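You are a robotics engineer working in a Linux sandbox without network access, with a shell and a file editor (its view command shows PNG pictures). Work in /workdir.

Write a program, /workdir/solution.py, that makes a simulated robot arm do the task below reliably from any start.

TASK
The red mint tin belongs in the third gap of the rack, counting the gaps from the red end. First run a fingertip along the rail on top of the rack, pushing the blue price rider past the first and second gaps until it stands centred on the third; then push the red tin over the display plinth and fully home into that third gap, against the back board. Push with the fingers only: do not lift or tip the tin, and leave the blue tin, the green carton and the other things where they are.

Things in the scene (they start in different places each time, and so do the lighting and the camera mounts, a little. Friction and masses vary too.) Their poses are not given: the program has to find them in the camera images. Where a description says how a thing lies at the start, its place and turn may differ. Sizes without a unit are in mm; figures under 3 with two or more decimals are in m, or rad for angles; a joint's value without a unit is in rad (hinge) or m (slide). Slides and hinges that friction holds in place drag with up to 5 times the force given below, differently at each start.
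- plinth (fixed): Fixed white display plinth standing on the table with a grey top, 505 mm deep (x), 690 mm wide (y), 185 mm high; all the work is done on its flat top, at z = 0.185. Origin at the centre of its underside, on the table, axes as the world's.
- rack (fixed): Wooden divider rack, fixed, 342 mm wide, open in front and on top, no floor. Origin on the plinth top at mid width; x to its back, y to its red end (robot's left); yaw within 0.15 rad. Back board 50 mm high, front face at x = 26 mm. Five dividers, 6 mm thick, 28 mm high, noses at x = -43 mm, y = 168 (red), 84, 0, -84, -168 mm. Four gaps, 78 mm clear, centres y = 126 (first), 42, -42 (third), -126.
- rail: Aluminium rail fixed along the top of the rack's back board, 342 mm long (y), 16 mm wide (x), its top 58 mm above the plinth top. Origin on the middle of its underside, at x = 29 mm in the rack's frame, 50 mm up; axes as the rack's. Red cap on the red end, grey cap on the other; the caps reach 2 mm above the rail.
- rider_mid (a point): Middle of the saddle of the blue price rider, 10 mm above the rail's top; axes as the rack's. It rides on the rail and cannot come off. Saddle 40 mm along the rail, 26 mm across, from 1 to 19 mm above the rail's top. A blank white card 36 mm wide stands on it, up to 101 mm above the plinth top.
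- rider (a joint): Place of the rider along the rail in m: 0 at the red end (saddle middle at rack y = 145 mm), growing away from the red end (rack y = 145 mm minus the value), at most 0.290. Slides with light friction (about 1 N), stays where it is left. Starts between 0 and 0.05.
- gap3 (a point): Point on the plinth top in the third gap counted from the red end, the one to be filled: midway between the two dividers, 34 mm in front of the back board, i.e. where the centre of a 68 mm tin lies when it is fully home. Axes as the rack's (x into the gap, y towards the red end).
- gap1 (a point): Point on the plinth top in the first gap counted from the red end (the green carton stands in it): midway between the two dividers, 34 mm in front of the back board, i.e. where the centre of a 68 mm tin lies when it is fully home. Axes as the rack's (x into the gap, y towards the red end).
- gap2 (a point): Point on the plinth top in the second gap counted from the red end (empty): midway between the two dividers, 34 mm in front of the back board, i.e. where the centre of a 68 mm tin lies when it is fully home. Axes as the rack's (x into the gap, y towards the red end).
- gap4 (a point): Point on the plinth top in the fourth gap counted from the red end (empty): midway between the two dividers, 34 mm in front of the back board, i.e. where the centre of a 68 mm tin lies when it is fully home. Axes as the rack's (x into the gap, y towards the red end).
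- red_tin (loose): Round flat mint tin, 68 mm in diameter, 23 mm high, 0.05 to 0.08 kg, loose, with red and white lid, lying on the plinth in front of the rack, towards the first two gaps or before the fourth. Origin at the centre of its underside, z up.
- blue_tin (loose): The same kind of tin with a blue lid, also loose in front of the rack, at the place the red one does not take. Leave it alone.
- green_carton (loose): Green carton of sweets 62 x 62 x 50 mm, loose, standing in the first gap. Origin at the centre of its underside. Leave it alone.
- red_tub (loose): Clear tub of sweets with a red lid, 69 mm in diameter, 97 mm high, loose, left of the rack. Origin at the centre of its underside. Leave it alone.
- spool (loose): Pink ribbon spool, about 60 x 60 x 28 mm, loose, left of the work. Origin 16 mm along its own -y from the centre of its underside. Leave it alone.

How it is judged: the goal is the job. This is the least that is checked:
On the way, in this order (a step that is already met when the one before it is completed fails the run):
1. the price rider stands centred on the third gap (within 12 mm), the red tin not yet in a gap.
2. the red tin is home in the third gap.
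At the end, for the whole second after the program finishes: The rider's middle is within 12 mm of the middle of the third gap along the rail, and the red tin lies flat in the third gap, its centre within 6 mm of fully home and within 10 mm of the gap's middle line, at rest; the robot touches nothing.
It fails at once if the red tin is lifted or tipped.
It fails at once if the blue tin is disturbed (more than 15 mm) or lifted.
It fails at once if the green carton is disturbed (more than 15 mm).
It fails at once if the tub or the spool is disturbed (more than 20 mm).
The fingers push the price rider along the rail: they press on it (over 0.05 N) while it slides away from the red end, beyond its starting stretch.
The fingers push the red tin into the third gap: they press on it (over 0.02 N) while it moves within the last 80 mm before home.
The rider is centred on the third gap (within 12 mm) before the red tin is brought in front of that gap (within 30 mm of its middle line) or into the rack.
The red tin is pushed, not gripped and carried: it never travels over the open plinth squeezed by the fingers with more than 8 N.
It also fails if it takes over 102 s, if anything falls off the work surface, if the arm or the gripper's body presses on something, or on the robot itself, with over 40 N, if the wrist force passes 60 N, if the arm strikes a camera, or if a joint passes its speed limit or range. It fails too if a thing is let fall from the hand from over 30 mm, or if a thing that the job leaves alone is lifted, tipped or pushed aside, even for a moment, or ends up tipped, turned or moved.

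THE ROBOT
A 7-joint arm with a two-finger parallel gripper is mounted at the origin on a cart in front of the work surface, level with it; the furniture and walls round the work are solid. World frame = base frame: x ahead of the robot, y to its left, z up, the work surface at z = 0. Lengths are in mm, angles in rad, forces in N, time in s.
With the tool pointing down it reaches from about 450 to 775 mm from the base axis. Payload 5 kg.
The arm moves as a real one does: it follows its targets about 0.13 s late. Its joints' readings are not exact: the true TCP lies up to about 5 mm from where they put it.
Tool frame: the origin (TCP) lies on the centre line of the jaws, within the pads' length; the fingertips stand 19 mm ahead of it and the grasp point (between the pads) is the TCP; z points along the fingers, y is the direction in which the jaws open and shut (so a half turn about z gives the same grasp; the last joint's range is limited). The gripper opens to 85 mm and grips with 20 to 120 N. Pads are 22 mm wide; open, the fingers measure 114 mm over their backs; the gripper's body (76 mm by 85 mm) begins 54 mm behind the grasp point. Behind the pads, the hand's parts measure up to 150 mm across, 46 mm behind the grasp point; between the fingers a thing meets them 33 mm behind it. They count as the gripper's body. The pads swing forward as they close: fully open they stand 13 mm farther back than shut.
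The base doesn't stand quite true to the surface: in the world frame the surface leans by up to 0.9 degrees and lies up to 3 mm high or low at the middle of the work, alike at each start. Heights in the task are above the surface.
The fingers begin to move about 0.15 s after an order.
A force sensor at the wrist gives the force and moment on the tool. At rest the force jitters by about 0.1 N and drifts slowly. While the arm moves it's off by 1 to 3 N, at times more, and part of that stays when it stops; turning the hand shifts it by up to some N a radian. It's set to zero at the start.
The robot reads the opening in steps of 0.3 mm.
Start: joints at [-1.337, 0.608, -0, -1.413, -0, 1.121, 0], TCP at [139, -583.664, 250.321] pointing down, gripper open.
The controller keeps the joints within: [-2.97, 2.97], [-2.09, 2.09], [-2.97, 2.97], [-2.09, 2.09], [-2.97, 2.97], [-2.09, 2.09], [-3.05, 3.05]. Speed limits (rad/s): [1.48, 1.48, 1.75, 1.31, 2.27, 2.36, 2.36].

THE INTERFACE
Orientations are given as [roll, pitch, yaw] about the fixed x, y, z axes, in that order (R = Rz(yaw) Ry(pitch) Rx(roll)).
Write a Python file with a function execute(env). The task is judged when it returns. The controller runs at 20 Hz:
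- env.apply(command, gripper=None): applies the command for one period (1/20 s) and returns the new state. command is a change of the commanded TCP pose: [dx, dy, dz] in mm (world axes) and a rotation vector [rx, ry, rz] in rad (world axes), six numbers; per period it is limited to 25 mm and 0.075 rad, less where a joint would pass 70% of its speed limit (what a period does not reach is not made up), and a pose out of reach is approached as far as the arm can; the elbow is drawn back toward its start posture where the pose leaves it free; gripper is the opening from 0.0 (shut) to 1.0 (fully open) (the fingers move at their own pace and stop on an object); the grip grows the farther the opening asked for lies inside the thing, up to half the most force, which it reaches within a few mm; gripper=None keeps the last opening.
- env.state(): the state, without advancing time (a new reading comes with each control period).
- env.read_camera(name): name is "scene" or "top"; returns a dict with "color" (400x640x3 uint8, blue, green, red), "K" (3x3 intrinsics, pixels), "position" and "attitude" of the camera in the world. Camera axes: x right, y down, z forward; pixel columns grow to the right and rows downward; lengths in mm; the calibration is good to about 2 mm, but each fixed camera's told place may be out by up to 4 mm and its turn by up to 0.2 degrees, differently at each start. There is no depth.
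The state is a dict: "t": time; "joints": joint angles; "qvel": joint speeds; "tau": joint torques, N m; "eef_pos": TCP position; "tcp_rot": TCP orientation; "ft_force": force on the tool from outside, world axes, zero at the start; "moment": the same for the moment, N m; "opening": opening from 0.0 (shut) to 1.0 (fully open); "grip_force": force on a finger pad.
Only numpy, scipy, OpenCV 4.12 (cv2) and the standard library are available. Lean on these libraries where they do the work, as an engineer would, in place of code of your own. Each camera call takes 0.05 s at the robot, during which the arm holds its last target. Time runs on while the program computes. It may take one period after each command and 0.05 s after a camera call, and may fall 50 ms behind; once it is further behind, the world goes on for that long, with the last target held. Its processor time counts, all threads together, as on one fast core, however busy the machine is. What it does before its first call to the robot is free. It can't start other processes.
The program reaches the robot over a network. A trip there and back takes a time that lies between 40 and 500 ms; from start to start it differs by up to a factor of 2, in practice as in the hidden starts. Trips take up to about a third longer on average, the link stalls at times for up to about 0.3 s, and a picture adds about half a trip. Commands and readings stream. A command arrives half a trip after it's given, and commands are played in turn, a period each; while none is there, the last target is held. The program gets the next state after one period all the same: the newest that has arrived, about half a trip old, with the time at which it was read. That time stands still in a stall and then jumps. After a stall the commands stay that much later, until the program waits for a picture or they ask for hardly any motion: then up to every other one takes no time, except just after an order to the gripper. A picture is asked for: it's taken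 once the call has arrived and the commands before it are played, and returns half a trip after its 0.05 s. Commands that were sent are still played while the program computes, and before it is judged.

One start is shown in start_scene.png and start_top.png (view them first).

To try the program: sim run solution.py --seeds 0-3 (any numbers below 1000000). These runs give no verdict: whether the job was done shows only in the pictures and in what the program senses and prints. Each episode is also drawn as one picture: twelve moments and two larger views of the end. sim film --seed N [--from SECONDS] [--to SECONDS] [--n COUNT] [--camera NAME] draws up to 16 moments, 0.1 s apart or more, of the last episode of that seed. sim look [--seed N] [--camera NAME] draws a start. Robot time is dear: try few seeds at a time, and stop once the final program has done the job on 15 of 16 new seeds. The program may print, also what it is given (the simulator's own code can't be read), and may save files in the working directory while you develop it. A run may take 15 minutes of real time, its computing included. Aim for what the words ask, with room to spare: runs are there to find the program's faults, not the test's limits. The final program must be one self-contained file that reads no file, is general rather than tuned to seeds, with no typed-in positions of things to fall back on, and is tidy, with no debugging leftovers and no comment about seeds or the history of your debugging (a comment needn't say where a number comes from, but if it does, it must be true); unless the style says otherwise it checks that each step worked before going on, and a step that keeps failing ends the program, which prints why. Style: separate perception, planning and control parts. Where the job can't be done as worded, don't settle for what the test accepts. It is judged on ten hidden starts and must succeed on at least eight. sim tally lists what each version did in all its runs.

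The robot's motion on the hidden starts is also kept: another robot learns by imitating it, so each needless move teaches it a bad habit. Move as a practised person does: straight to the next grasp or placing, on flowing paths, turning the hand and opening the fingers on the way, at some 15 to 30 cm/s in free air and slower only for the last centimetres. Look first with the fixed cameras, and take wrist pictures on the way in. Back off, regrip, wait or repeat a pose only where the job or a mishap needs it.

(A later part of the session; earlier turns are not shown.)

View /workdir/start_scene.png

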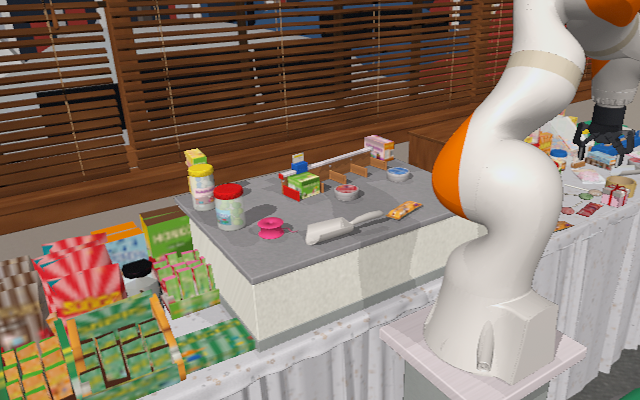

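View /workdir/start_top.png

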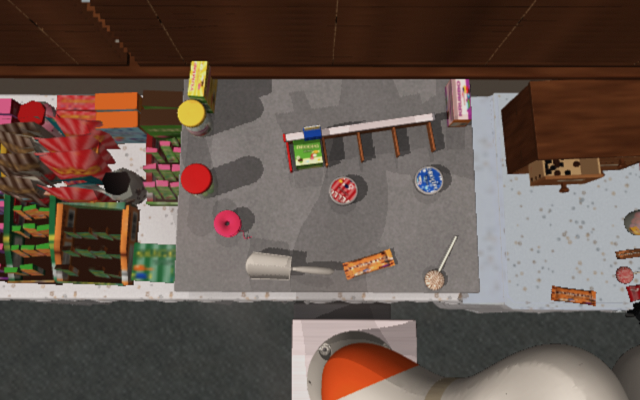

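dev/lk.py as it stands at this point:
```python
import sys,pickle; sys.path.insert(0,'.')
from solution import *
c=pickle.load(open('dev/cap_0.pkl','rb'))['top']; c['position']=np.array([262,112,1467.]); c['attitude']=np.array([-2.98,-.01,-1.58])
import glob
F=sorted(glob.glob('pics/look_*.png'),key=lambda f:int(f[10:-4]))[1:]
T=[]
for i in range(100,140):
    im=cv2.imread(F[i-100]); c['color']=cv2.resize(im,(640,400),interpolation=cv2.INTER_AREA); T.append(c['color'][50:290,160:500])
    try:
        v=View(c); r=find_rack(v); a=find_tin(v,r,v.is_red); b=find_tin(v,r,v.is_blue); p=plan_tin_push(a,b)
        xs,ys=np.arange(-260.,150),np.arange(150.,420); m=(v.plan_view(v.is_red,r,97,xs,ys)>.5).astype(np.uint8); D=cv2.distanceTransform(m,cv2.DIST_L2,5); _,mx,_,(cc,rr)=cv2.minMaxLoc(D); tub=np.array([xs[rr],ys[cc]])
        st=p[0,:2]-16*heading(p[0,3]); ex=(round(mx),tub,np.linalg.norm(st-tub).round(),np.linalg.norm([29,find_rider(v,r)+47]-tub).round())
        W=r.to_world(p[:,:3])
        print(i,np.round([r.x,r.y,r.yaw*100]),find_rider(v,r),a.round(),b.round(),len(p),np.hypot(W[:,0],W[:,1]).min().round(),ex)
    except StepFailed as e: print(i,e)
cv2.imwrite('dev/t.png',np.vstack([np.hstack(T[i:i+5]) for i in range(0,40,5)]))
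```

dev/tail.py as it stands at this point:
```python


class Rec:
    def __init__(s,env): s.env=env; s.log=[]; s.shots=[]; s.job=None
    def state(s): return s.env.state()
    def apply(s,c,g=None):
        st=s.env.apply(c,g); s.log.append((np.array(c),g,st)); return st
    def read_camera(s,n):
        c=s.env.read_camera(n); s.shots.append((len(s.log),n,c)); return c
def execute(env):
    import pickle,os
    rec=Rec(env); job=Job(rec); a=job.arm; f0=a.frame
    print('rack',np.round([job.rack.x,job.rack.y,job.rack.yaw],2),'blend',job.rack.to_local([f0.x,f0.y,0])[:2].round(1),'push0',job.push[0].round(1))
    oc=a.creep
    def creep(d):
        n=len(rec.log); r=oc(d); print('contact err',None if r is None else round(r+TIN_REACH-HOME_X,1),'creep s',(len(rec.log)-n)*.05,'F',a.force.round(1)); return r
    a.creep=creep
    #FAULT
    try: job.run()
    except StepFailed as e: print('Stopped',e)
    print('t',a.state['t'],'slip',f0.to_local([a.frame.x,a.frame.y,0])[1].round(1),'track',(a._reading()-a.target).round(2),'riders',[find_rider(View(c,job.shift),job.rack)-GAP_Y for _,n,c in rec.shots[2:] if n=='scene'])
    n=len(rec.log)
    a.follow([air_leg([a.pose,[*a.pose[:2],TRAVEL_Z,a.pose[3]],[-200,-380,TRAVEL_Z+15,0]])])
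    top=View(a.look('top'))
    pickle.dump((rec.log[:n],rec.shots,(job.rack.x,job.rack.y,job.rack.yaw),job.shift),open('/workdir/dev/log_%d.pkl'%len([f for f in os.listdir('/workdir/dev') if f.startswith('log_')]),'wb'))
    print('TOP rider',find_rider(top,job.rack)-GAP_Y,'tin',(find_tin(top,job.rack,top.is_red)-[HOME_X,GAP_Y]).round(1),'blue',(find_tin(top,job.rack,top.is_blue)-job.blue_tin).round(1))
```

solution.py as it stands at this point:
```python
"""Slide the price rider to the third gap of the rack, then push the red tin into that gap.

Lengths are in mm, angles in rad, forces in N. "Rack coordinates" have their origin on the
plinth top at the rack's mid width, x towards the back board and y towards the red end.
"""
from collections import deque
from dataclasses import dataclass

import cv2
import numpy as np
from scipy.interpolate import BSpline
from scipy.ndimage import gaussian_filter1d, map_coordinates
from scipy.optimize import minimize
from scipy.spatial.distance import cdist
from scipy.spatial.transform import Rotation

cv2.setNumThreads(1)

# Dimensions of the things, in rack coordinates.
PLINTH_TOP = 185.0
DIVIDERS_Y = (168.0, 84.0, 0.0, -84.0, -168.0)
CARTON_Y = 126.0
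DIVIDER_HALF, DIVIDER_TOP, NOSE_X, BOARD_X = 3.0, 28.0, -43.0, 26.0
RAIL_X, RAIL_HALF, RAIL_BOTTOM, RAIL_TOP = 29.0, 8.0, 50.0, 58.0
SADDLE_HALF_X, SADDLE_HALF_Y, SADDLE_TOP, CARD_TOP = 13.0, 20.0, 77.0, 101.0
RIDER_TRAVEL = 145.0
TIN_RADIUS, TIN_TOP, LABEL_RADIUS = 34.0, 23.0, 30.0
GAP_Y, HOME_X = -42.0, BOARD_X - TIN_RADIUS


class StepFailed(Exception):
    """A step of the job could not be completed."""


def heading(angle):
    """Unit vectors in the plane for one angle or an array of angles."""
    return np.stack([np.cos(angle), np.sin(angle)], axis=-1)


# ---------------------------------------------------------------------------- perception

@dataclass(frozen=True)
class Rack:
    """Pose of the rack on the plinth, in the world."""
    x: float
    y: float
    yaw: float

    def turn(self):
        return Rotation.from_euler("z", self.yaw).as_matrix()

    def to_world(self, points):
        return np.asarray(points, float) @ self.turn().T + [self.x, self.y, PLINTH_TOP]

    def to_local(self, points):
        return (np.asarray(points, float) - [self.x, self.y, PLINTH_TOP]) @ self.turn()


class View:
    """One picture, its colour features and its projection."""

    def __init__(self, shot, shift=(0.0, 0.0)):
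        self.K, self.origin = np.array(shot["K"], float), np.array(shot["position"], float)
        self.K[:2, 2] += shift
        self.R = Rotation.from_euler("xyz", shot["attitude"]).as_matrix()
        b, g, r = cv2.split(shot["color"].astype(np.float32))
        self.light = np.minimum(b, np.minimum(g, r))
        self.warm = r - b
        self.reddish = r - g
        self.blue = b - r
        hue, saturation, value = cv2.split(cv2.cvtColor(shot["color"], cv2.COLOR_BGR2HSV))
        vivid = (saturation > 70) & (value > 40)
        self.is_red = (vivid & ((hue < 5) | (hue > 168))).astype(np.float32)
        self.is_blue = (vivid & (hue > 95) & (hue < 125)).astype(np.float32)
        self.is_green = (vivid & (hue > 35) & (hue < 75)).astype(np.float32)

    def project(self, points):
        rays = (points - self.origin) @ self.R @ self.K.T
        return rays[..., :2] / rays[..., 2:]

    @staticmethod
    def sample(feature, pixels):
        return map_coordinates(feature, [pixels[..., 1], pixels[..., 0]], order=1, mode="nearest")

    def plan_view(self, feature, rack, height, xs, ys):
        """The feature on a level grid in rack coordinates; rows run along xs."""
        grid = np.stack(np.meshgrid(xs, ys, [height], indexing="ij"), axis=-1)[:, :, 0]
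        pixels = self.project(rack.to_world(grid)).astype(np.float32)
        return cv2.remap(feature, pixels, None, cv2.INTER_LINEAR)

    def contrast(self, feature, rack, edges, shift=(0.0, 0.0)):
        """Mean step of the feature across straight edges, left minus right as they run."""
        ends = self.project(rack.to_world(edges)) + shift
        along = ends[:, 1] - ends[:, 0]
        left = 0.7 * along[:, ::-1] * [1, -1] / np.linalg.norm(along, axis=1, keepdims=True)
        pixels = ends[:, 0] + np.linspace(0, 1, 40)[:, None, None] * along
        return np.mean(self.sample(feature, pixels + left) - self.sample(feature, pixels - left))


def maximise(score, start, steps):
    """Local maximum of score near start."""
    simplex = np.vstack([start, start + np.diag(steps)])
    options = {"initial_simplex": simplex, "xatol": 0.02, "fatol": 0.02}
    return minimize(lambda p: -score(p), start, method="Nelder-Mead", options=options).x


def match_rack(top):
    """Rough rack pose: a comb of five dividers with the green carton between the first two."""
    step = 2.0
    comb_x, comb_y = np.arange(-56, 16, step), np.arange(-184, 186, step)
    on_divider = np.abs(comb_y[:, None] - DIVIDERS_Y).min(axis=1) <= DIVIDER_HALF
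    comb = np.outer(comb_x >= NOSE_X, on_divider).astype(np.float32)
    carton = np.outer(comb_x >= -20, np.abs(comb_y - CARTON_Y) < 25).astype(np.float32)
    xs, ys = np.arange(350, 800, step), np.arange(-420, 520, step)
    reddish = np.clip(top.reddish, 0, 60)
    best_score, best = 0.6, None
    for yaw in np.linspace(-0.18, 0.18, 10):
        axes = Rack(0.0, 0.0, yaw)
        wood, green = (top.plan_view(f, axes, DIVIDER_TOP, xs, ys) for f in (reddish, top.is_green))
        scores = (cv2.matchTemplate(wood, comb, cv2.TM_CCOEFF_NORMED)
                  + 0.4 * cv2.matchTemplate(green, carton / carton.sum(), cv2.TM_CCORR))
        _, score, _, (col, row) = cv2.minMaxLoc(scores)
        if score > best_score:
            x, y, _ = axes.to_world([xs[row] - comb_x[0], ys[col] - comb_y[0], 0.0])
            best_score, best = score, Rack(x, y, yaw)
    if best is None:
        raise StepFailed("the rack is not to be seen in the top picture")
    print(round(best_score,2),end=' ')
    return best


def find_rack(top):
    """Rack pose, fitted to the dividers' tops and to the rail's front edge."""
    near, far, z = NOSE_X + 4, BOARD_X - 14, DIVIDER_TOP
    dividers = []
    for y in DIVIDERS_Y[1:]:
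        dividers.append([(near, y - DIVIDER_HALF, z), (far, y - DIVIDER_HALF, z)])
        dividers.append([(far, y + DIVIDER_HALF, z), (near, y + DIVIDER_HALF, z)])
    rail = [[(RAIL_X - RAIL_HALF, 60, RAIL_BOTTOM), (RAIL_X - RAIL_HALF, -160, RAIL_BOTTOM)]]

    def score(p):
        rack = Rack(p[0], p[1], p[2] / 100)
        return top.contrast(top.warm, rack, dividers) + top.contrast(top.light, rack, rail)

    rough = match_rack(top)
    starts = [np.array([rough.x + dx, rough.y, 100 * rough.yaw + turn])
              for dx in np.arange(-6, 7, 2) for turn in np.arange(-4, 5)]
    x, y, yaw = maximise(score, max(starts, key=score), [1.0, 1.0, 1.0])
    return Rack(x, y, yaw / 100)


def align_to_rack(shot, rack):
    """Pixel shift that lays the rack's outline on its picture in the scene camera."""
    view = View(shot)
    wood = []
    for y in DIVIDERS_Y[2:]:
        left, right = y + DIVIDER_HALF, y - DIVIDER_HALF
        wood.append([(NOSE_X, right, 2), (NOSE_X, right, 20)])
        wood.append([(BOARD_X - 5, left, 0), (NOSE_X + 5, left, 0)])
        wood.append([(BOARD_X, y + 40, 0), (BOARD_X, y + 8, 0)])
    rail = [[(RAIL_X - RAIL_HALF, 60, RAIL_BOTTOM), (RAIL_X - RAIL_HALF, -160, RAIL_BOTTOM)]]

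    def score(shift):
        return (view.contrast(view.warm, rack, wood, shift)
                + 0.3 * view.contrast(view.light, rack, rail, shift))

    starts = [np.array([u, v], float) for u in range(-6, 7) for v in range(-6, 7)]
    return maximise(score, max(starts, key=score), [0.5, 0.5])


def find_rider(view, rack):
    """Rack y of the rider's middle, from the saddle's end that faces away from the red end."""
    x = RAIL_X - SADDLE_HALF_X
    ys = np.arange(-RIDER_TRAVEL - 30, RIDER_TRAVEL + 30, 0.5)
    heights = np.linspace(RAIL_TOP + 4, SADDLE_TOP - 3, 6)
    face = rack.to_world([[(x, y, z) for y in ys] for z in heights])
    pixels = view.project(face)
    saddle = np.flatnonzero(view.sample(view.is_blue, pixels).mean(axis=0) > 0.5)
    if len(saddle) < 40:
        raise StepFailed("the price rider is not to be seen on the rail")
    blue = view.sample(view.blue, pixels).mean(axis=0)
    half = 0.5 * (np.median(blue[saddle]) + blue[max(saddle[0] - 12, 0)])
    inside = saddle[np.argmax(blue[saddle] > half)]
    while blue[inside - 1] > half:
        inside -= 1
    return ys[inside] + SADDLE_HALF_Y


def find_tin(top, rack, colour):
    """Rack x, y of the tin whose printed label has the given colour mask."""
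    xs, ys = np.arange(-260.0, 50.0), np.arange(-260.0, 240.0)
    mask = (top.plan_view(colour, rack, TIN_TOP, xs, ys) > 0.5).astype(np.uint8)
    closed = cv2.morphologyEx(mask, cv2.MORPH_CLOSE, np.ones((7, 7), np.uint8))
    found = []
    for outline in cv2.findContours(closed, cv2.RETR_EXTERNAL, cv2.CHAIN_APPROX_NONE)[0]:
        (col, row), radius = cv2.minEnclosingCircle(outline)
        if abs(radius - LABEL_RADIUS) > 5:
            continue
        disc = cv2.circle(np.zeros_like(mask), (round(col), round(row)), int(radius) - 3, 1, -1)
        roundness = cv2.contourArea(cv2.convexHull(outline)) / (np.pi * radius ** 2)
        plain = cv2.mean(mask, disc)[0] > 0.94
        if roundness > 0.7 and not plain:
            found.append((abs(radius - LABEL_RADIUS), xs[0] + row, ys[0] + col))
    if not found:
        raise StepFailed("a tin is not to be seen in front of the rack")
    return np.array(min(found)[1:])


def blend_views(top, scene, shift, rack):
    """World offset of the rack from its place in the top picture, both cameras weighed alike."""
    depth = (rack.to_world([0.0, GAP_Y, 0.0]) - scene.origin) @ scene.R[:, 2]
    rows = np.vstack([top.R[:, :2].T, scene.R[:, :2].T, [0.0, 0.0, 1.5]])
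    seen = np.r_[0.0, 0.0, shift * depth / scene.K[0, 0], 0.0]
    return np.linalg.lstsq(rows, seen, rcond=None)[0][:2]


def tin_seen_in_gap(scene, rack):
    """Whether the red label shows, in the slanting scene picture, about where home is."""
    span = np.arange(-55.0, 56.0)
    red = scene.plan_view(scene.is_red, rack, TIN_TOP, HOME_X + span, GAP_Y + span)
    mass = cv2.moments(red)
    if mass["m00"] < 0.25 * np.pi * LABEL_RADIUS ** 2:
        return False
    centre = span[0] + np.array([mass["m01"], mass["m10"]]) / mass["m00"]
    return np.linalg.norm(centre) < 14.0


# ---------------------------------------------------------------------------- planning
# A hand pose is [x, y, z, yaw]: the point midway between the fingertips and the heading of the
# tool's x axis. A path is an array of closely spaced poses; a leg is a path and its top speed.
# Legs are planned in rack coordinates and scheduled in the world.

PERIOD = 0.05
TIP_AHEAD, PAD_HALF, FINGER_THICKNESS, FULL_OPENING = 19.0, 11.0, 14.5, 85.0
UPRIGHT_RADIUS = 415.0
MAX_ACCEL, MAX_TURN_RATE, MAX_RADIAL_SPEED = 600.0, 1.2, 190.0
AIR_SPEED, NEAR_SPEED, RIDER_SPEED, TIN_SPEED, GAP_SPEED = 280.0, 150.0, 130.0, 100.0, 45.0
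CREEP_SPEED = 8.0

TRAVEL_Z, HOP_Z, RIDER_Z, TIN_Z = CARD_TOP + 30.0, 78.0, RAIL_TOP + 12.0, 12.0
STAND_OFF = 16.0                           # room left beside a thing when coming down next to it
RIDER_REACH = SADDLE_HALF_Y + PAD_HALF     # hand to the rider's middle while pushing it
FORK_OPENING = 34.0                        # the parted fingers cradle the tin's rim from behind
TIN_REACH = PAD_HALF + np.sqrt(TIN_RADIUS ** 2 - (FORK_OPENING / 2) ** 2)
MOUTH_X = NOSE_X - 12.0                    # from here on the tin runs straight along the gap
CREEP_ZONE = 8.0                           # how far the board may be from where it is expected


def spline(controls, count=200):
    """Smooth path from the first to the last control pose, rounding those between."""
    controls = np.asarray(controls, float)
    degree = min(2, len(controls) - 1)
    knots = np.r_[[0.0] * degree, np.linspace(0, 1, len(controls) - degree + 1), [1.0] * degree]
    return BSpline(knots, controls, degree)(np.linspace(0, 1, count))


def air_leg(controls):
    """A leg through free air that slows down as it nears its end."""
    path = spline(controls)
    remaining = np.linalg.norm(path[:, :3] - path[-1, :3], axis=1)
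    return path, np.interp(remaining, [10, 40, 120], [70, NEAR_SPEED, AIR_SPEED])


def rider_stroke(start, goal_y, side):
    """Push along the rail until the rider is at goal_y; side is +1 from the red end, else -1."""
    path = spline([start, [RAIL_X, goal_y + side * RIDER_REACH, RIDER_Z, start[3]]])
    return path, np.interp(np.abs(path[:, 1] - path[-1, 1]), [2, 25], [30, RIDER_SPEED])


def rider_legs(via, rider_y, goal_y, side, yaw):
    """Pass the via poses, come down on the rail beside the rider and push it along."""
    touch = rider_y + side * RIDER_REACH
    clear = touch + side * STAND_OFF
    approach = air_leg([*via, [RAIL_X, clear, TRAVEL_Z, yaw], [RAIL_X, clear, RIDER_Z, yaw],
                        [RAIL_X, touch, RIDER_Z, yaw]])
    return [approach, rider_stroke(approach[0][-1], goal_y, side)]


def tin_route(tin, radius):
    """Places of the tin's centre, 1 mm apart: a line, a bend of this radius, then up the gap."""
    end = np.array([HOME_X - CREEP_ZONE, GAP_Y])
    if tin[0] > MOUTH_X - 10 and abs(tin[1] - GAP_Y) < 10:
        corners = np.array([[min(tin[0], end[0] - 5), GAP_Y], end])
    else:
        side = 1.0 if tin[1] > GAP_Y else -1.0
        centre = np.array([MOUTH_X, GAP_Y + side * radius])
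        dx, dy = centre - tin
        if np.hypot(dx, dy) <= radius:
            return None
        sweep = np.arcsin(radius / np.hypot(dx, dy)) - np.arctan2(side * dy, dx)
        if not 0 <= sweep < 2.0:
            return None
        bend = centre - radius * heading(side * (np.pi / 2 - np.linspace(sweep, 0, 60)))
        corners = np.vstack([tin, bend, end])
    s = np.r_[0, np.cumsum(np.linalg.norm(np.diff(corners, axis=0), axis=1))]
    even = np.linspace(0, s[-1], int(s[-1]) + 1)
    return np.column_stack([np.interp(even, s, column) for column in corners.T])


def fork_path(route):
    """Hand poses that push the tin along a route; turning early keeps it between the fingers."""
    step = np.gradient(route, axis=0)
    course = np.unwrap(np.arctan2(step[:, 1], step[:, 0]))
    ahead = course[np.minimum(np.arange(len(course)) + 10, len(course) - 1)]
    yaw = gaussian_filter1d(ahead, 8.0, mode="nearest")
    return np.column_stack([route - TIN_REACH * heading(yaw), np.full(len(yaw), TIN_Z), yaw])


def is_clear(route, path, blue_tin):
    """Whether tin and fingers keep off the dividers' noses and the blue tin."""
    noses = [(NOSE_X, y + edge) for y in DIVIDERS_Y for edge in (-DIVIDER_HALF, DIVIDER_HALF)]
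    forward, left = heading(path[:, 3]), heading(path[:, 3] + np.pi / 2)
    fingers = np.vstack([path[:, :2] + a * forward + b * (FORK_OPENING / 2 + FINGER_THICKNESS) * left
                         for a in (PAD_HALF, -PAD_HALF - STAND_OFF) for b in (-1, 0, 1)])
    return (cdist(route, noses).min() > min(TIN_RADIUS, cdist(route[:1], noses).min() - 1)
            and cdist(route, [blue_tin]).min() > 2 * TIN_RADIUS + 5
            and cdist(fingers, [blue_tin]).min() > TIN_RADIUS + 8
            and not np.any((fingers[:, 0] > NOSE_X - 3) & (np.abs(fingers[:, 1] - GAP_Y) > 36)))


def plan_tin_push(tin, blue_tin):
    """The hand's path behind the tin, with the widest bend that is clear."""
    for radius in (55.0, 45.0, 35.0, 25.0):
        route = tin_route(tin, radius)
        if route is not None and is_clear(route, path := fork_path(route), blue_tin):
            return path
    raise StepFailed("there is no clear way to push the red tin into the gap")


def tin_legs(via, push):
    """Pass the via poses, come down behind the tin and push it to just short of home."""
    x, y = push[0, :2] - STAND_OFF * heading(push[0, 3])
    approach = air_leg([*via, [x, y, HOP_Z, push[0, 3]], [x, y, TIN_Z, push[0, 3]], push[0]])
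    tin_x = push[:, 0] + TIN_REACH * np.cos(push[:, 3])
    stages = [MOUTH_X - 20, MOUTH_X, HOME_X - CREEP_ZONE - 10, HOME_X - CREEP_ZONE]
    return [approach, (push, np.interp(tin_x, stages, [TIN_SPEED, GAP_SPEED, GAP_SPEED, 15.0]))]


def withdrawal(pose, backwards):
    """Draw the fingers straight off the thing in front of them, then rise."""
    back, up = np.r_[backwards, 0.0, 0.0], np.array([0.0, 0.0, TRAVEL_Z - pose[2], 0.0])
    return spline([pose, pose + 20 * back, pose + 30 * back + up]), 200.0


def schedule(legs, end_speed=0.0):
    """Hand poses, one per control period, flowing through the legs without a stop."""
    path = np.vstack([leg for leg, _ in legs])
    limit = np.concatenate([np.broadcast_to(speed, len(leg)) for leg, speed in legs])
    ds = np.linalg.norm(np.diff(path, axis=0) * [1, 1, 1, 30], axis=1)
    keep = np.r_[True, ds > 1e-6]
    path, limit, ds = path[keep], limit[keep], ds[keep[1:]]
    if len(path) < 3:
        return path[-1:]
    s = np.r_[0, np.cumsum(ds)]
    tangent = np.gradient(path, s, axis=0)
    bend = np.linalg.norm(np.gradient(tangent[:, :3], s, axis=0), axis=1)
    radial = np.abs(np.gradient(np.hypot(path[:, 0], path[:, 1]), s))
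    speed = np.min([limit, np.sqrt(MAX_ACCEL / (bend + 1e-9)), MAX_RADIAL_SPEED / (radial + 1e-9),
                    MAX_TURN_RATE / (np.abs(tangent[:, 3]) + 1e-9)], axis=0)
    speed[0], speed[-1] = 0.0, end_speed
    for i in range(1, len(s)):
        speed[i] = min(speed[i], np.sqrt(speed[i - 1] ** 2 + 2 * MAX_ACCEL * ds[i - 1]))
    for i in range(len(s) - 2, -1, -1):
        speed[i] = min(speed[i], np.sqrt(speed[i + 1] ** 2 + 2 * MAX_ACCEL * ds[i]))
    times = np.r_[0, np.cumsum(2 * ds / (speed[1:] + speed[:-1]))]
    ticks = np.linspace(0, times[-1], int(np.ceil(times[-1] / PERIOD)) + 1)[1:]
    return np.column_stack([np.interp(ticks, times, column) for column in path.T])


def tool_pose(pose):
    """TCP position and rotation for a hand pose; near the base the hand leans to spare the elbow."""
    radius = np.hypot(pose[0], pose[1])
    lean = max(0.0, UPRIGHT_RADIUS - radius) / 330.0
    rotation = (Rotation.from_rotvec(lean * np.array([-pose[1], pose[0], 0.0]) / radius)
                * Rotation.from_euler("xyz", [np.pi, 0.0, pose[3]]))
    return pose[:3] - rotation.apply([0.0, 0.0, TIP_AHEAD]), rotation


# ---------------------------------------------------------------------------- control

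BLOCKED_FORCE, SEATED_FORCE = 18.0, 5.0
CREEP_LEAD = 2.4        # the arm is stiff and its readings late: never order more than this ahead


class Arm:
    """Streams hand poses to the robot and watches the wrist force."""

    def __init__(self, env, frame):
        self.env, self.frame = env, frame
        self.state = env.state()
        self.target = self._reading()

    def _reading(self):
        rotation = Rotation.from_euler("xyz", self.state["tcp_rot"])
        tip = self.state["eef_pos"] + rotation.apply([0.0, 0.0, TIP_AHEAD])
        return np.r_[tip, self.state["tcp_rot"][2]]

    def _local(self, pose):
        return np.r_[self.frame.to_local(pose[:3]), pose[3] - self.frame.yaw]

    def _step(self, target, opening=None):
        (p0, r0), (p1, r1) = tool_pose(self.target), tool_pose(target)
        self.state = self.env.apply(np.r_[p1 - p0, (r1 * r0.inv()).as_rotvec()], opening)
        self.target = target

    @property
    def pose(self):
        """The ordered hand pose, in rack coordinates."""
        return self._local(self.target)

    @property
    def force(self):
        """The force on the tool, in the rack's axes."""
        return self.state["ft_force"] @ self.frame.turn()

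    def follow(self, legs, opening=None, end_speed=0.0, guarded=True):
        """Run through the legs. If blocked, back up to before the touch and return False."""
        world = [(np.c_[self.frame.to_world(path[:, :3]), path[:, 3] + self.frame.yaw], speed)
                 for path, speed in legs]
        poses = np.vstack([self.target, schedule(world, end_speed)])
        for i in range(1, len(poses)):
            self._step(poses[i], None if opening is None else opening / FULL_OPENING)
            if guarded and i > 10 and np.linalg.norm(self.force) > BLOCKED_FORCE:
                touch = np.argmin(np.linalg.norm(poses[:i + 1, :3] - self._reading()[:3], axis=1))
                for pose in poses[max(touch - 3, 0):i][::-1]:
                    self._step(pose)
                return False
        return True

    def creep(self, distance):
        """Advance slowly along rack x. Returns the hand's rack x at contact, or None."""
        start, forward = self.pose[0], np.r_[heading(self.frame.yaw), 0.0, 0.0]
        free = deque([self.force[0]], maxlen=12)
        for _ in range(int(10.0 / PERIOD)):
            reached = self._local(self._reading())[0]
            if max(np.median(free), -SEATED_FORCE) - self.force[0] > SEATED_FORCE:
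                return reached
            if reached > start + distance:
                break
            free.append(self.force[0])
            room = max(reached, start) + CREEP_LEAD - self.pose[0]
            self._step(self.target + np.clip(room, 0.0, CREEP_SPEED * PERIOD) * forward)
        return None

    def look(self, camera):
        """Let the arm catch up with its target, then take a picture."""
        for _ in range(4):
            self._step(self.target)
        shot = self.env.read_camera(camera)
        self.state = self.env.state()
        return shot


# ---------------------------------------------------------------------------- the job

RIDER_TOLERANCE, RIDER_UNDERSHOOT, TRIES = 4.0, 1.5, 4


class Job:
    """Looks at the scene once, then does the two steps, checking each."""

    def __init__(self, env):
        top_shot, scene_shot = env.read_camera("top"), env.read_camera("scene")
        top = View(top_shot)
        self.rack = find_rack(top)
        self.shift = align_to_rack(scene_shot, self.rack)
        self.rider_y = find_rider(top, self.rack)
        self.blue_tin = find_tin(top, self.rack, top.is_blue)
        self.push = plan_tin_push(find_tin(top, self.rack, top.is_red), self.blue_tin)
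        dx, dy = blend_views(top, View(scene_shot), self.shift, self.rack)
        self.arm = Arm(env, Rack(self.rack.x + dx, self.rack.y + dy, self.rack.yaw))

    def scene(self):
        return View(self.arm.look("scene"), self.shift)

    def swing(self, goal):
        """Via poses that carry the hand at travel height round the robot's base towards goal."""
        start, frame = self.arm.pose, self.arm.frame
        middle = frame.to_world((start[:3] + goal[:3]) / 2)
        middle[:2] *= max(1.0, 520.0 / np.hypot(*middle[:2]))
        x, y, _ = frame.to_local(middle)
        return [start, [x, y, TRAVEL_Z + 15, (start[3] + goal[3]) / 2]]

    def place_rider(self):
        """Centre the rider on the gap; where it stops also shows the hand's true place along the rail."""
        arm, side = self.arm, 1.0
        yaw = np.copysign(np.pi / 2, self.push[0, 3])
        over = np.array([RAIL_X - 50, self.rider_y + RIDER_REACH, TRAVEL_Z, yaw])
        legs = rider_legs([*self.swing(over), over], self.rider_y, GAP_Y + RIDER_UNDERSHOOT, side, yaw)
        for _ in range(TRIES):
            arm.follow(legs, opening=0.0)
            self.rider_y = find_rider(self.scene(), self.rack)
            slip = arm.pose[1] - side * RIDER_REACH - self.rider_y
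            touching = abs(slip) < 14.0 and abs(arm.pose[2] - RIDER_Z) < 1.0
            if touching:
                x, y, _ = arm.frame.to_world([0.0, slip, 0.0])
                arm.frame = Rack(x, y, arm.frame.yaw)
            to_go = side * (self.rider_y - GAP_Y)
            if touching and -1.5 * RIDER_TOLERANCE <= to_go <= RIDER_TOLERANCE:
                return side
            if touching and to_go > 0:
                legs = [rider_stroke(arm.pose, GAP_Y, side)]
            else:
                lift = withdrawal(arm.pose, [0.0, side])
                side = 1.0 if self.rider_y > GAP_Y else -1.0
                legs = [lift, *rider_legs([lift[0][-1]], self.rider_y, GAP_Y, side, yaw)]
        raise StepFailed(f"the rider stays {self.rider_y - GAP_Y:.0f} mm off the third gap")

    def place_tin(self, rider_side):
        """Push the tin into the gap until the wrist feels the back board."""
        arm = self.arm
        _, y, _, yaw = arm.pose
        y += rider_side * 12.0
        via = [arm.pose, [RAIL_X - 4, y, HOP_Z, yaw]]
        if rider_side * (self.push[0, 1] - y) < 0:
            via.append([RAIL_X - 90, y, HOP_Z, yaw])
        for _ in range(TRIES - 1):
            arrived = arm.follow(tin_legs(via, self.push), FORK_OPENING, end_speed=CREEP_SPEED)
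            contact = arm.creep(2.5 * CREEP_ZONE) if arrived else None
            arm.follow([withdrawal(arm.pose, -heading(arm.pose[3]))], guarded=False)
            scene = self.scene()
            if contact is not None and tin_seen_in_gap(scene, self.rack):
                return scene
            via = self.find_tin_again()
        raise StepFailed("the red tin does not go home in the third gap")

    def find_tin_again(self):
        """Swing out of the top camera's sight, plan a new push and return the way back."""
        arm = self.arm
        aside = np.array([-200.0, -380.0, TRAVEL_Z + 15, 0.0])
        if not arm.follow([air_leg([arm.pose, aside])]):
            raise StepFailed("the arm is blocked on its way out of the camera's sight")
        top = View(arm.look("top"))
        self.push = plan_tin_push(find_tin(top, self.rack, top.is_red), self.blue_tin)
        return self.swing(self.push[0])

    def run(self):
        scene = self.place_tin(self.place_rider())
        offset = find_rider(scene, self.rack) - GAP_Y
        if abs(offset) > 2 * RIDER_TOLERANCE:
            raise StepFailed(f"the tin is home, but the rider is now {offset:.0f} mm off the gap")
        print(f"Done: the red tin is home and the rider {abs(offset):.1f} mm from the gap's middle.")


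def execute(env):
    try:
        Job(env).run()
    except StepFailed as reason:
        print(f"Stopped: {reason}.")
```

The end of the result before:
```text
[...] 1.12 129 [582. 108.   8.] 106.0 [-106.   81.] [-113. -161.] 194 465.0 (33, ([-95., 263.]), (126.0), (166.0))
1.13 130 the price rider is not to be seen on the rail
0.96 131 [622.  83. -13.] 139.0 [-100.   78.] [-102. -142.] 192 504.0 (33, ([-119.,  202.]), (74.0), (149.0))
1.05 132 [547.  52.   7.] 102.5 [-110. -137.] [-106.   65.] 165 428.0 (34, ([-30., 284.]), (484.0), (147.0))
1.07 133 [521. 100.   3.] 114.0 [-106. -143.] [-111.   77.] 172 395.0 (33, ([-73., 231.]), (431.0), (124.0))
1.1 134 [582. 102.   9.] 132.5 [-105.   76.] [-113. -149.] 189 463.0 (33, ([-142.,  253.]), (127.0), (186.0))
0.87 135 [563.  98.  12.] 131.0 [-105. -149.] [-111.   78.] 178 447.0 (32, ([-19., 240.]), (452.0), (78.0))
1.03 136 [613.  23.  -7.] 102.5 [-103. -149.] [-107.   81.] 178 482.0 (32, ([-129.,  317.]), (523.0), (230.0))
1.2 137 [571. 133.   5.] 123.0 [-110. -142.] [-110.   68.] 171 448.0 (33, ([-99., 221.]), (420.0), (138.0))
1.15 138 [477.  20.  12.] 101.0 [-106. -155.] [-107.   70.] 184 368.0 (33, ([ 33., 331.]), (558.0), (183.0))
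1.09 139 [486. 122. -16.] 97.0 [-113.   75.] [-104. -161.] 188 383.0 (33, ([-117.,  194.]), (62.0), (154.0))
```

```bash
cd /workdir; cat > dev/d.py <<'E'
import sys,pickle; sys.path.insert(0,'.')
from solution import *
d=pickle.load(open('dev/cap_0.pkl','rb'))
c=dict(d['top']); c['position']=np.array([262,112,1467.]); c['attitude']=np.array([-2.98,-.01,-1.58]); c['color']=cv2.imread('pics/look_32.png')
v=View(c); r=find_rack(v); print(r,match_rack(v))
im=cv2.resize(c['color'][60:160,200:400],None,fx=6,fy=6,interpolation=cv2.INTER_NEAREST)
q=(v.project(r.to_world([(21,171,50),(21,-171,50),(37,-171,58),(37,171,58)]))-[200,60]+.5)*6
cv2.polylines(im,[q.astype(np.int32)],True,(0,255,255))
a=cv2.resize(d['top']['color'][40:140,150:250],None,fx=6,fy=6,interpolation=cv2.INTER_CUBIC)
b=cv2.resize(d['scene']['color'][130:230,150:250],None,fx=6,fy=6,interpolation=cv2.INTER_CUBIC)
cv2.imwrite('dev/a.png',np.vstack([im,np.hstack([a,b])]))
E
python dev/d.py
```

View /workdir/dev/a.png

```text
1.13 1.13 Rack(x=np.float64(624.6964226341158), y=np.float64(108.80948653703162), yaw=np.float64(-0.006202304436209509)) Rack(x=np.float64(626.2750441631445), y=np.float64(107.4968327833495), yaw=np.float64(-0.01999999999999999))
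```

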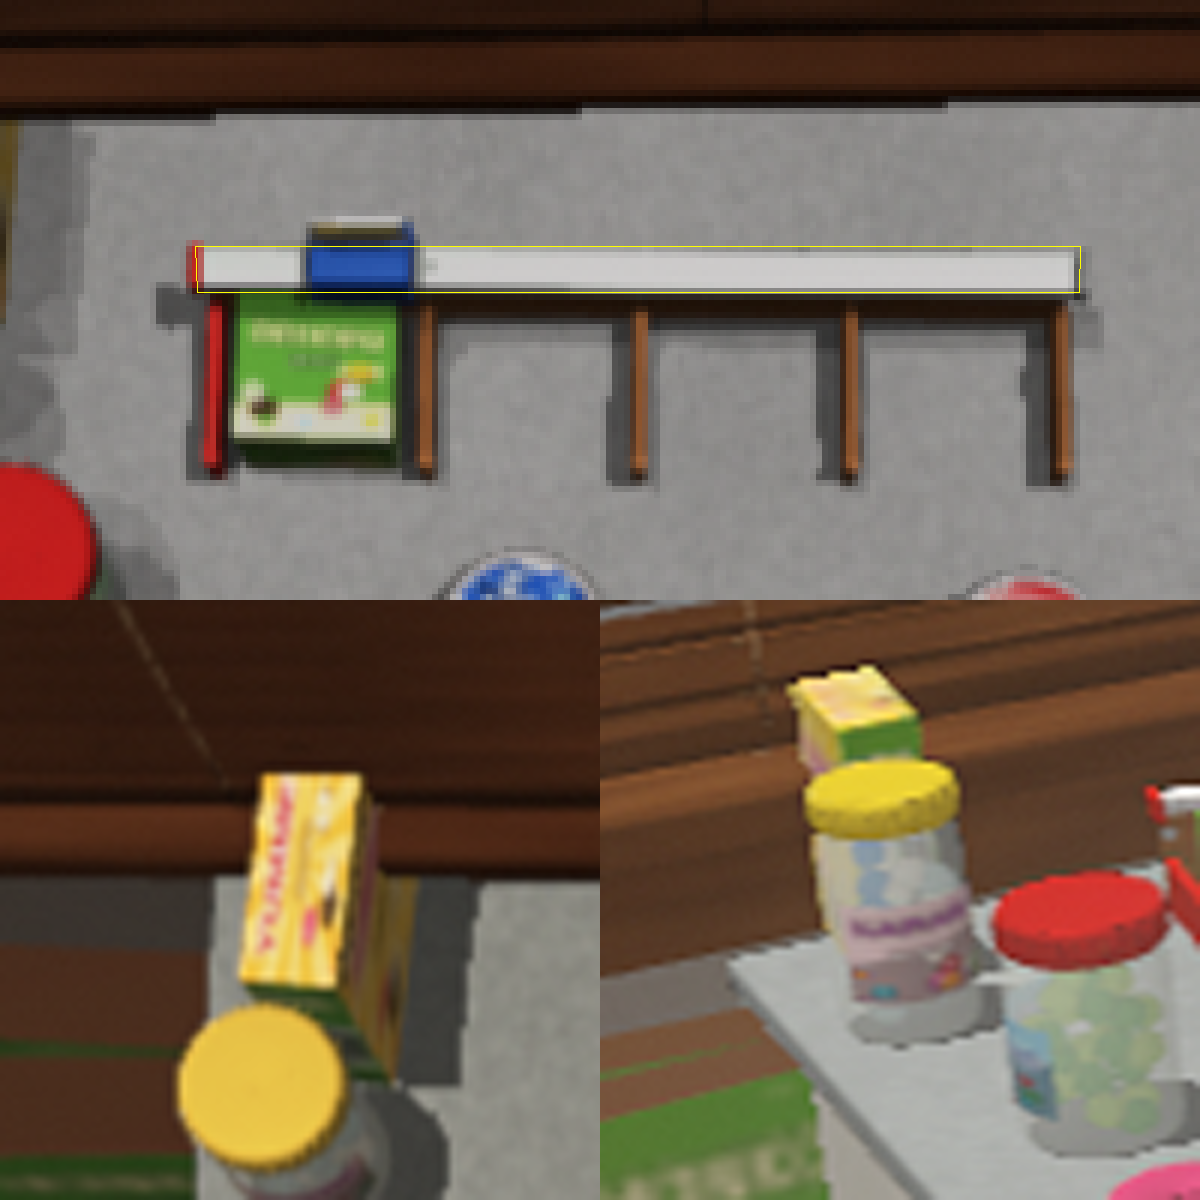

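```bash
cd /workdir; python - <<'E'
import pickle,numpy as np
from solution import View
d=pickle.load(open('dev/cap_0.pkl','rb')); T,S=View(d['top']),View(d['scene'])
def tri(a,b):
    A=[];B=[]
    for v,p in((T,np.array(a)/6-.5+[150,40-100]),(S,np.array(b)/6-.5+[50,130-100])):
        u=v.R@np.linalg.solve(v.K,[*p,1]); u/=np.linalg.norm(u); M=np.eye(3)-np.outer(u,u); A.append(M);B.append(M@v.origin)
    return np.linalg.lstsq(np.vstack(A),np.hstack(B),rcond=None)[0]-[0,0,185]
print('tub',tri((262,1082),(880,785)),'box near right',tri((338,985),(918,715)),'far right',tri((360,775),(872,665)),'cord',tri((215,760),(762,700)))
E
python - <<'E'
s=open('solution.py').read()
def R(a,b,n=1):
    global s
    assert s.count(a)==n,(a,s.count(a))
    s=s.replace(a,b)
R("    print(round(best_score,2),end=' ')\n","")
R('''def find_rider(view, rack):
    """Rack y of the rider's middle, from the saddle's end that faces away from the red end."""
    x = RAIL_X - SADDLE_HALF_X
    ys = np.arange(-RIDER_TRAVEL - 30, RIDER_TRAVEL + 30, 0.5)
    heights = np.linspace(RAIL_TOP + 4, SADDLE_TOP - 3, 6)
    face = rack.to_world([[(x, y, z) for y in ys] for z in heights])
    pixels = view.project(face)
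''','''def find_rider(view, rack, face):
    """Rack y of the rider's middle, from the end of a saddle face that is farther from the red end."""
    ys = np.arange(-RIDER_TRAVEL - 30, RIDER_TRAVEL + 30, 0.5)
    pixels = view.project(rack.to_world([[(x, y, z) for y in ys] for x, z in face]))
''')
R("class View:\n",'''class View:\n''')
R("@dataclass(frozen=True)",'''# Lines along the saddle, as (x, z): its top for the top camera, its front for the scene camera.
SADDLE_FROM_ABOVE = [(x, SADDLE_TOP) for x in np.linspace(RAIL_X - SADDLE_HALF_X + 3, RAIL_X, 6)]
SADDLE_FROM_FRONT = [(RAIL_X - SADDLE_HALF_X, z) for z in np.linspace(RAIL_TOP + 2, SADDLE_TOP - 3, 6)]


@dataclass(frozen=True)''')
R("find_rider(top, self.rack)","find_rider(top, self.rack, SADDLE_FROM_ABOVE)")
R("find_rider(self.scene(), self.rack)","find_rider(self.scene(), self.rack, SADDLE_FROM_FRONT)")
R("find_rider(scene, self.rack)","find_rider(scene, self.rack, SADDLE_FROM_FRONT)")
R("hue, saturation, value =","hue, saturation, _ =")
R("(saturation > 70) & (value > 40)","(saturation > 70) & (np.maximum(b, np.maximum(g, r)) - self.light > 20)")
R("GAP_Y, HOME_X =","TUB_RADIUS, TUB_TOP = 34.5, 97.0\nGAP_Y, HOME_X =")
R("def blend_views",'''def find_tub(top, rack):
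    """Rack x, y of the tub, from its plain red lid; None if it is not near the rack."""
    xs, ys = np.arange(-300.0, 150.0), np.arange(120.0, 420.0)
    lid = (top.plan_view(top.is_red, rack, TUB_TOP, xs, ys) > 0.5).astype(np.uint8)
    lid = cv2.copyMakeBorder(lid, 1, 1, 1, 1, cv2.BORDER_CONSTANT)
    _, radius, _, (col, row) = cv2.minMaxLoc(cv2.distanceTransform(lid, cv2.DIST_L2, 5)[1:-1, 1:-1])
    return np.array([xs[row], ys[col]]) if radius > TUB_RADIUS - 7 else None


def blend_views''')
# pitch as fifth pose component
R('''# A hand pose is [x, y, z, yaw]: the point midway between the fingertips and the heading of the
# tool's x axis. A path is an array of closely spaced poses; a leg is a path and its top speed.
# Legs are planned in rack coordinates and scheduled in the world.''',
'''# A hand pose is [x, y, z, yaw, pitch]: the point midway between the fingertips, the heading of
# the tool's x axis, and how far the hand leans towards that heading. A path is an array of closely
# spaced poses; a leg is a path and its top speed. Legs are planned in rack coordinates and
# scheduled in the world.''')
R("UPRIGHT_RADIUS = 415.0","""HAND_PARTS = ((PAD_HALF, 32.0, 0.0, 37.0),   # pads, links, body: half sizes in x and y, and
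              (20.0, 65.0, 37.0, 73.0),      # from how far to how far behind the fingertips
              (40.0, 43.0, 73.0, 140.0))
UPRIGHT_RADIUS = 415.0""")
R("STAND_OFF = 16.0                           # room left beside a thing when coming down next to it",
  "RIDER_ROOM, TIN_ROOM = 16.0, 11.0          # left beside each when coming down next to it")
R("[RAIL_X, goal_y + side * RIDER_REACH, RIDER_Z, start[3]]","[RAIL_X, goal_y + side * RIDER_REACH, RIDER_Z, *start[3:]]")
R("side * STAND_OFF","side * RIDER_ROOM")
R("""[RAIL_X, clear, TRAVEL_Z, yaw], [RAIL_X, clear, RIDER_Z, yaw],
                        [RAIL_X, touch, RIDER_Z, yaw]])""","""[RAIL_X, clear, TRAVEL_Z, yaw, 0], [RAIL_X, clear, RIDER_Z, yaw, 0],
                        [RAIL_X, touch, RIDER_Z, yaw, 0]])""")
R('''def fork_path(route):
    """Hand poses that push the tin along a route; turning early keeps it between the fingers."""''',
'''def fork_path(route, first_pitch):
    """Hand poses that push the tin along a route, coming upright on the way.

    The hand turns a little ahead of the route, which keeps the tin between the fingers.
    """''')
R("    return np.column_stack([route - TIN_REACH * heading(yaw), np.full(len(yaw), TIN_Z), yaw])",
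'''    pitch = first_pitch * np.cos(np.pi / 2 * np.minimum(np.arange(len(yaw)) / 75.0, 1.0)) ** 2
    height = TIN_Z + 0.5 * PAD_HALF * np.sin(pitch)
    reach = TIN_REACH + PAD_HALF * (1 / np.cos(pitch) - 1) + (TIN_TOP - height) * np.tan(pitch)
    return np.column_stack([route - reach[:, None] * heading(yaw), height, yaw, pitch])


def landing(push):
    """The pose in which the hand comes down behind the tin."""
    return push[0] - np.r_[TIN_ROOM * heading(push[0, 3]), 0.0, 0.0, 0.0]


def room_to_tub(pose, tub):
    """Level distance between the tub and those parts of the hand that are about as low as its lid."""
    if tub is None:
        return np.inf
    points = [(-half_x, y, z) for half_x, half_y, low, high in HAND_PARTS
              for y in np.linspace(-half_y, half_y, 15) for z in np.linspace(low, high, 8)]
    points = pose[:3] + Rotation.from_euler("yz", [pose[4], pose[3]]).apply(points)
    return cdist(points[points[:, 2] < TUB_TOP + 8, :2], [tub]).min() - TUB_RADIUS''')
R("-PAD_HALF - STAND_OFF","-PAD_HALF - TIN_ROOM")
a=s.index("def plan_tin_push"); b=s.index("    tin_x = push")
s=s[:a]+'''def plan_tin_push(tin, blue_tin, tub):
    """The hand's path behind the tin: the widest clear bend, leaning only as the tub requires."""
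    for radius in (55.0, 45.0, 35.0, 25.0):
        route = tin_route(tin, radius)
        if route is None:
            continue
        paths = [fork_path(route, pitch) for pitch in np.linspace(0.0, 0.45, 10)]
        rooms = [min(room_to_tub(landing(path), tub), 14.0) for path in paths]
        path = paths[np.argmax(rooms)]
        if max(rooms) > 0 and is_clear(route, path, blue_tin):
            return path
    raise StepFailed("there is no clear way to push the red tin into the gap")


def tin_legs(via, push):
    """Pass the via poses, come down behind the tin and push it to just short of home."""
    low = landing(push)
    approach = air_leg([*via, [*low[:2], HOP_Z, *low[3:]], low, push[0]])
'''+s[b:]
R("back, up = np.r_[backwards, 0.0, 0.0], np.array([0.0, 0.0, TRAVEL_Z - pose[2], 0.0])","back, up = np.r_[backwards, 0, 0, 0], np.r_[0, 0, TRAVEL_Z - pose[2], 0, 0]")
R("[1, 1, 1, 30]","[1, 1, 1, 30, 30]")
R("(np.abs(tangent[:, 3]) + 1e-9)","(turning + 1e-9)")
R("    speed = np.min([limit","    turning = np.hypot(tangent[:, 3], 2 * tangent[:, 4])\n    speed = np.min([limit")
R("[np.pi, 0.0, pose[3]]","[np.pi, pose[4], pose[3]]")
R('''np.r_[tip, self.state["tcp_rot"][2]]''','''np.r_[tip, self.state["tcp_rot"][2], self.state["tcp_rot"][1]]''')
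R("pose[3] - self.frame.yaw]","pose[3] - self.frame.yaw, pose[4]]")
R("""        world = [(np.c_[self.frame.to_world(path[:, :3]), path[:, 3] + self.frame.yaw], speed)
                 for path, speed in legs]""","""        world = [(np.c_[self.frame.to_world(path[:, :3]), path[:, 3:] + [self.frame.yaw, 0]], speed)
                 for path, speed in legs]""")
R("np.r_[heading(self.frame.yaw), 0.0, 0.0]","np.r_[heading(self.frame.yaw), 0, 0, 0]")
R("        self.push = plan_tin_push(find_tin(top, self.rack, top.is_red), self.blue_tin)\n","        self.push = plan_tin_push(find_tin(top, self.rack, top.is_red), self.blue_tin, self.tub)\n",2)
R("        self.blue_tin = find_tin(top, self.rack, top.is_blue)\n","        self.blue_tin = find_tin(top, self.rack, top.is_blue)\n        self.tub = find_tub(top, self.rack)\n")
R("(start[3] + goal[3]) / 2]]","*(start[3:] + goal[3:]) / 2]]")
R("RIDER_REACH, TRAVEL_Z, yaw])","RIDER_REACH, TRAVEL_Z, yaw, 0])")
R("_, y, _, yaw = arm.pose","_, y, _, yaw, _ = arm.pose")
R("y, HOP_Z, yaw]","y, HOP_Z, yaw, 0]",2)
R("TRAVEL_Z + 15, 0.0])","TRAVEL_Z + 15, 0, 0])")
open('solution.py','w').write(s)
t=open('dev/tail.py').read()
t=t.replace("job.shift),job.rack)","job.shift),job.rack,SADDLE_FROM_FRONT)").replace("find_rider(top,job.rack)","find_rider(top,job.rack,SADDLE_FROM_ABOVE)").replace("[a.pose,[*a.pose[:2],TRAVEL_Z,a.pose[3]],[-200,-380,TRAVEL_Z+15,0]]","[a.pose,[-200,-380,TRAVEL_Z+15,0,0]]")
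t=t.replace("job.push[0].round(1))","job.push[0].round(2).tolist(),'tub',job.tub,round(room_to_tub(landing(job.push),job.tub),1))").replace("[find_rider(View(c,job.shift),job.rack,SADDLE_FROM_FRONT)-GAP_Y","[float(find_rider(View(c,job.shift),job.rack,SADDLE_FROM_FRONT)-GAP_Y)")
t=t.replace("    import pickle,os\n","    import pickle,os\n    np.set_printoptions(suppress=True)\n").replace("    print('TOP","    print('tub moved',find_tub(top,job.rack)-job.tub)\n    print('TOP")
open('dev/tail.py','w').write(t)
t=open('dev/lk.py').read()
a=t.index("        v=View");b=t.index("    except")
t=t[:a]+"""        v=View(c); r=find_rack(v); a=find_tin(v,r,v.is_red); b=find_tin(v,r,v.is_blue); tub=find_tub(v,r); p=plan_tin_push(a,b,tub)
        print(i,np.round([r.x,r.y,r.yaw*100]),find_rider(v,r,SADDLE_FROM_ABOVE),a.round(),b.round(),tub,p[0,4].round(2),round(room_to_tub(landing(p),tub)))
"""+t[b:]
open('dev/lk.py','w').write(t)
E
python dev/lk.py; python -c "
from solution import *
p,r=tool_pose(np.array([600,0,200,0,.3])); print(p)"
```

```text
tub [614.96990155 374.14891424 102.21233201] box near right [646.73227425 344.5520769  119.00329327] far right [726.5914778  338.9238566  120.30649392] cord [733.87354299 391.29544783 112.3104943 ]
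100 [538.  64. -15.] 95.5 [-112. -137.] [-107.   76.] [-67. 281.] 0.0 448
101 [562.  38.  -1.] 127.5 [-109. -141.] [-100.   76.] [-105.  304.] 0.0 473
102 [561.  40.  -3.] 112.0 [-112. -161.] [-109.   81.] [-107.  260.] 0.0 449
103 [486.  20.  10.] 102.0 [-108. -152.] [-113.   56.] [ 20. 312.] 0.0 498
104 [563.  -7. -10.] 129.5 [-106.   76.] [-107. -166.] [-92. 345.] 0.0 143
105 [616.  31.   3.] 125.5 [-113.   79.] [-112. -149.] [-107.  316.] 0.0 110
106 [549. 135.  -4.] 97.5 [-115. -148.] [-114.   59.] [-93. 241.] 0.0 417
107 [553.  -4.   9.] 122.0 [-114.   62.] [-104. -159.] [-73. 359.] 0.0 168
108 [538. 109.  -7.] 134.5 [-116.   65.] [-108. -150.] [-45. 236.] 0.0 50
109 [552.  34.  -7.] 117.0 [-102. -139.] [-115.   52.] [-118.  270.] 0.0 433
110 [546.   5.  -3.] 132.5 [-103.   47.] [-109. -151.] [-93. 339.] 0.0 160
111 [534.  90.   7.] 109.0 [-115. -157.] [-115.   79.] [-35. 255.] 0.0 445
112 [554.  91. -13.] 140.5 [-108.   78.] [-105. -162.] [-102.  205.] 0.2 15
113 [633.  40.  -0.] 120.0 [-105. -149.] [-100.   63.] [-102.  239.] 0.0 414
114 [573.  84.   5.] 115.5 [-115. -160.] [-107.   62.] [-54. 263.] 0.0 454
115 [541.  84.   9.] 146.0 [-114.   70.] [-110. -161.] [-17. 265.] 0.0 83
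116 [504. 203.  10.] 121.0 [-109.   58.] [-110. -157.] [-104.  193.] 0.1 16
117 [531.  57.  -7.] 119.0 [-106. -139.] [-110.   72.] [-34. 272.] 0.0 436
118 [602.  35. -11.] 117.0 [-114.   70.] [-101. -161.] [-145.  270.] 0.0 76
119 [606. 103.  -9.] 106.5 [-102. -161.] [-115.   67.] [-161.  240.] 0.0 433
120 [510.  61.   4.] 116.0 [-105. -164.] [-107.   66.] [-23. 314.] 0.0 505
121 [573. 116.   2.] 112.0 [-101.   60.] [-113. -142.] [-109.  247.] 0.0 55
122 [557.  -6.  -7.] 105.0 [-104. -165.] [-110.   76.] [-123.  306.] 0.0 499
123 [619. 103. -12.] 134.5 [-104.   81.] [-103. -151.] [-142.  234.] 0.0 23
124 [593. -20.   9.] 114.5 [-111. -156.] [-102.   52.] [-102.  306.] 0.0 490
125 [615. 117. -12.] 141.0 [-115. -147.] [-106.   76.] [-116.  225.] 0.0 398
126 [582.  14.  15.] 140.5 [-116. -144.] [-116.   78.] [-55. 345.] 0.0 521
127 [609.  -2.  12.] 132.0 [-108.   85.] [-117. -140.] [-77. 345.] 0.0 135
128 [560. 147.  -1.] 142.0 [-107.   83.] [-111. -141.] [-109.  225.] 0.0 15
129 [582. 108.   8.] 106.5 [-106.   81.] [-113. -161.] [-95. 263.] 0.0 56
130 [625. 109.  -1.] 106.5 [-116. -152.] [-108.   45.] [-93. 233.] 0.0 413
131 [622.  83. -13.] 138.5 [-100.   78.] [-102. -142.] [-119.  202.] 0.35 16
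132 [547.  52.   7.] 102.5 [-110. -137.] [-106.   65.] [-30. 284.] 0.0 451
133 [521. 100.   3.] 114.0 [-106. -143.] [-111.   77.] [-73. 231.] 0.0 399
134 [582. 102.   9.] 132.5 [-105.   76.] [-113. -149.] [-142.  253.] 0.0 48
135 [563.  98.  12.] 131.0 [-105. -149.] [-111.   78.] [-19. 240.] 0.0 416
136 [613.  23.  -7.] 102.5 [-103. -149.] [-107.   81.] [-129.  317.] 0.0 493
137 [571. 133.   5.] 123.0 [-110. -142.] [-110.   68.] [-99. 221.] 0.0 391
138 [477.  20.  12.] 102.0 [-106. -155.] [-107.   70.] [ 33. 331.] 0.0 520
139 [486. 122. -16.] 97.5 [-113.   75.] [-104. -161.] [-117.  194.] 0.35 16
[6.05614884e+02 2.32682892e-15 2.18151393e+02]
```

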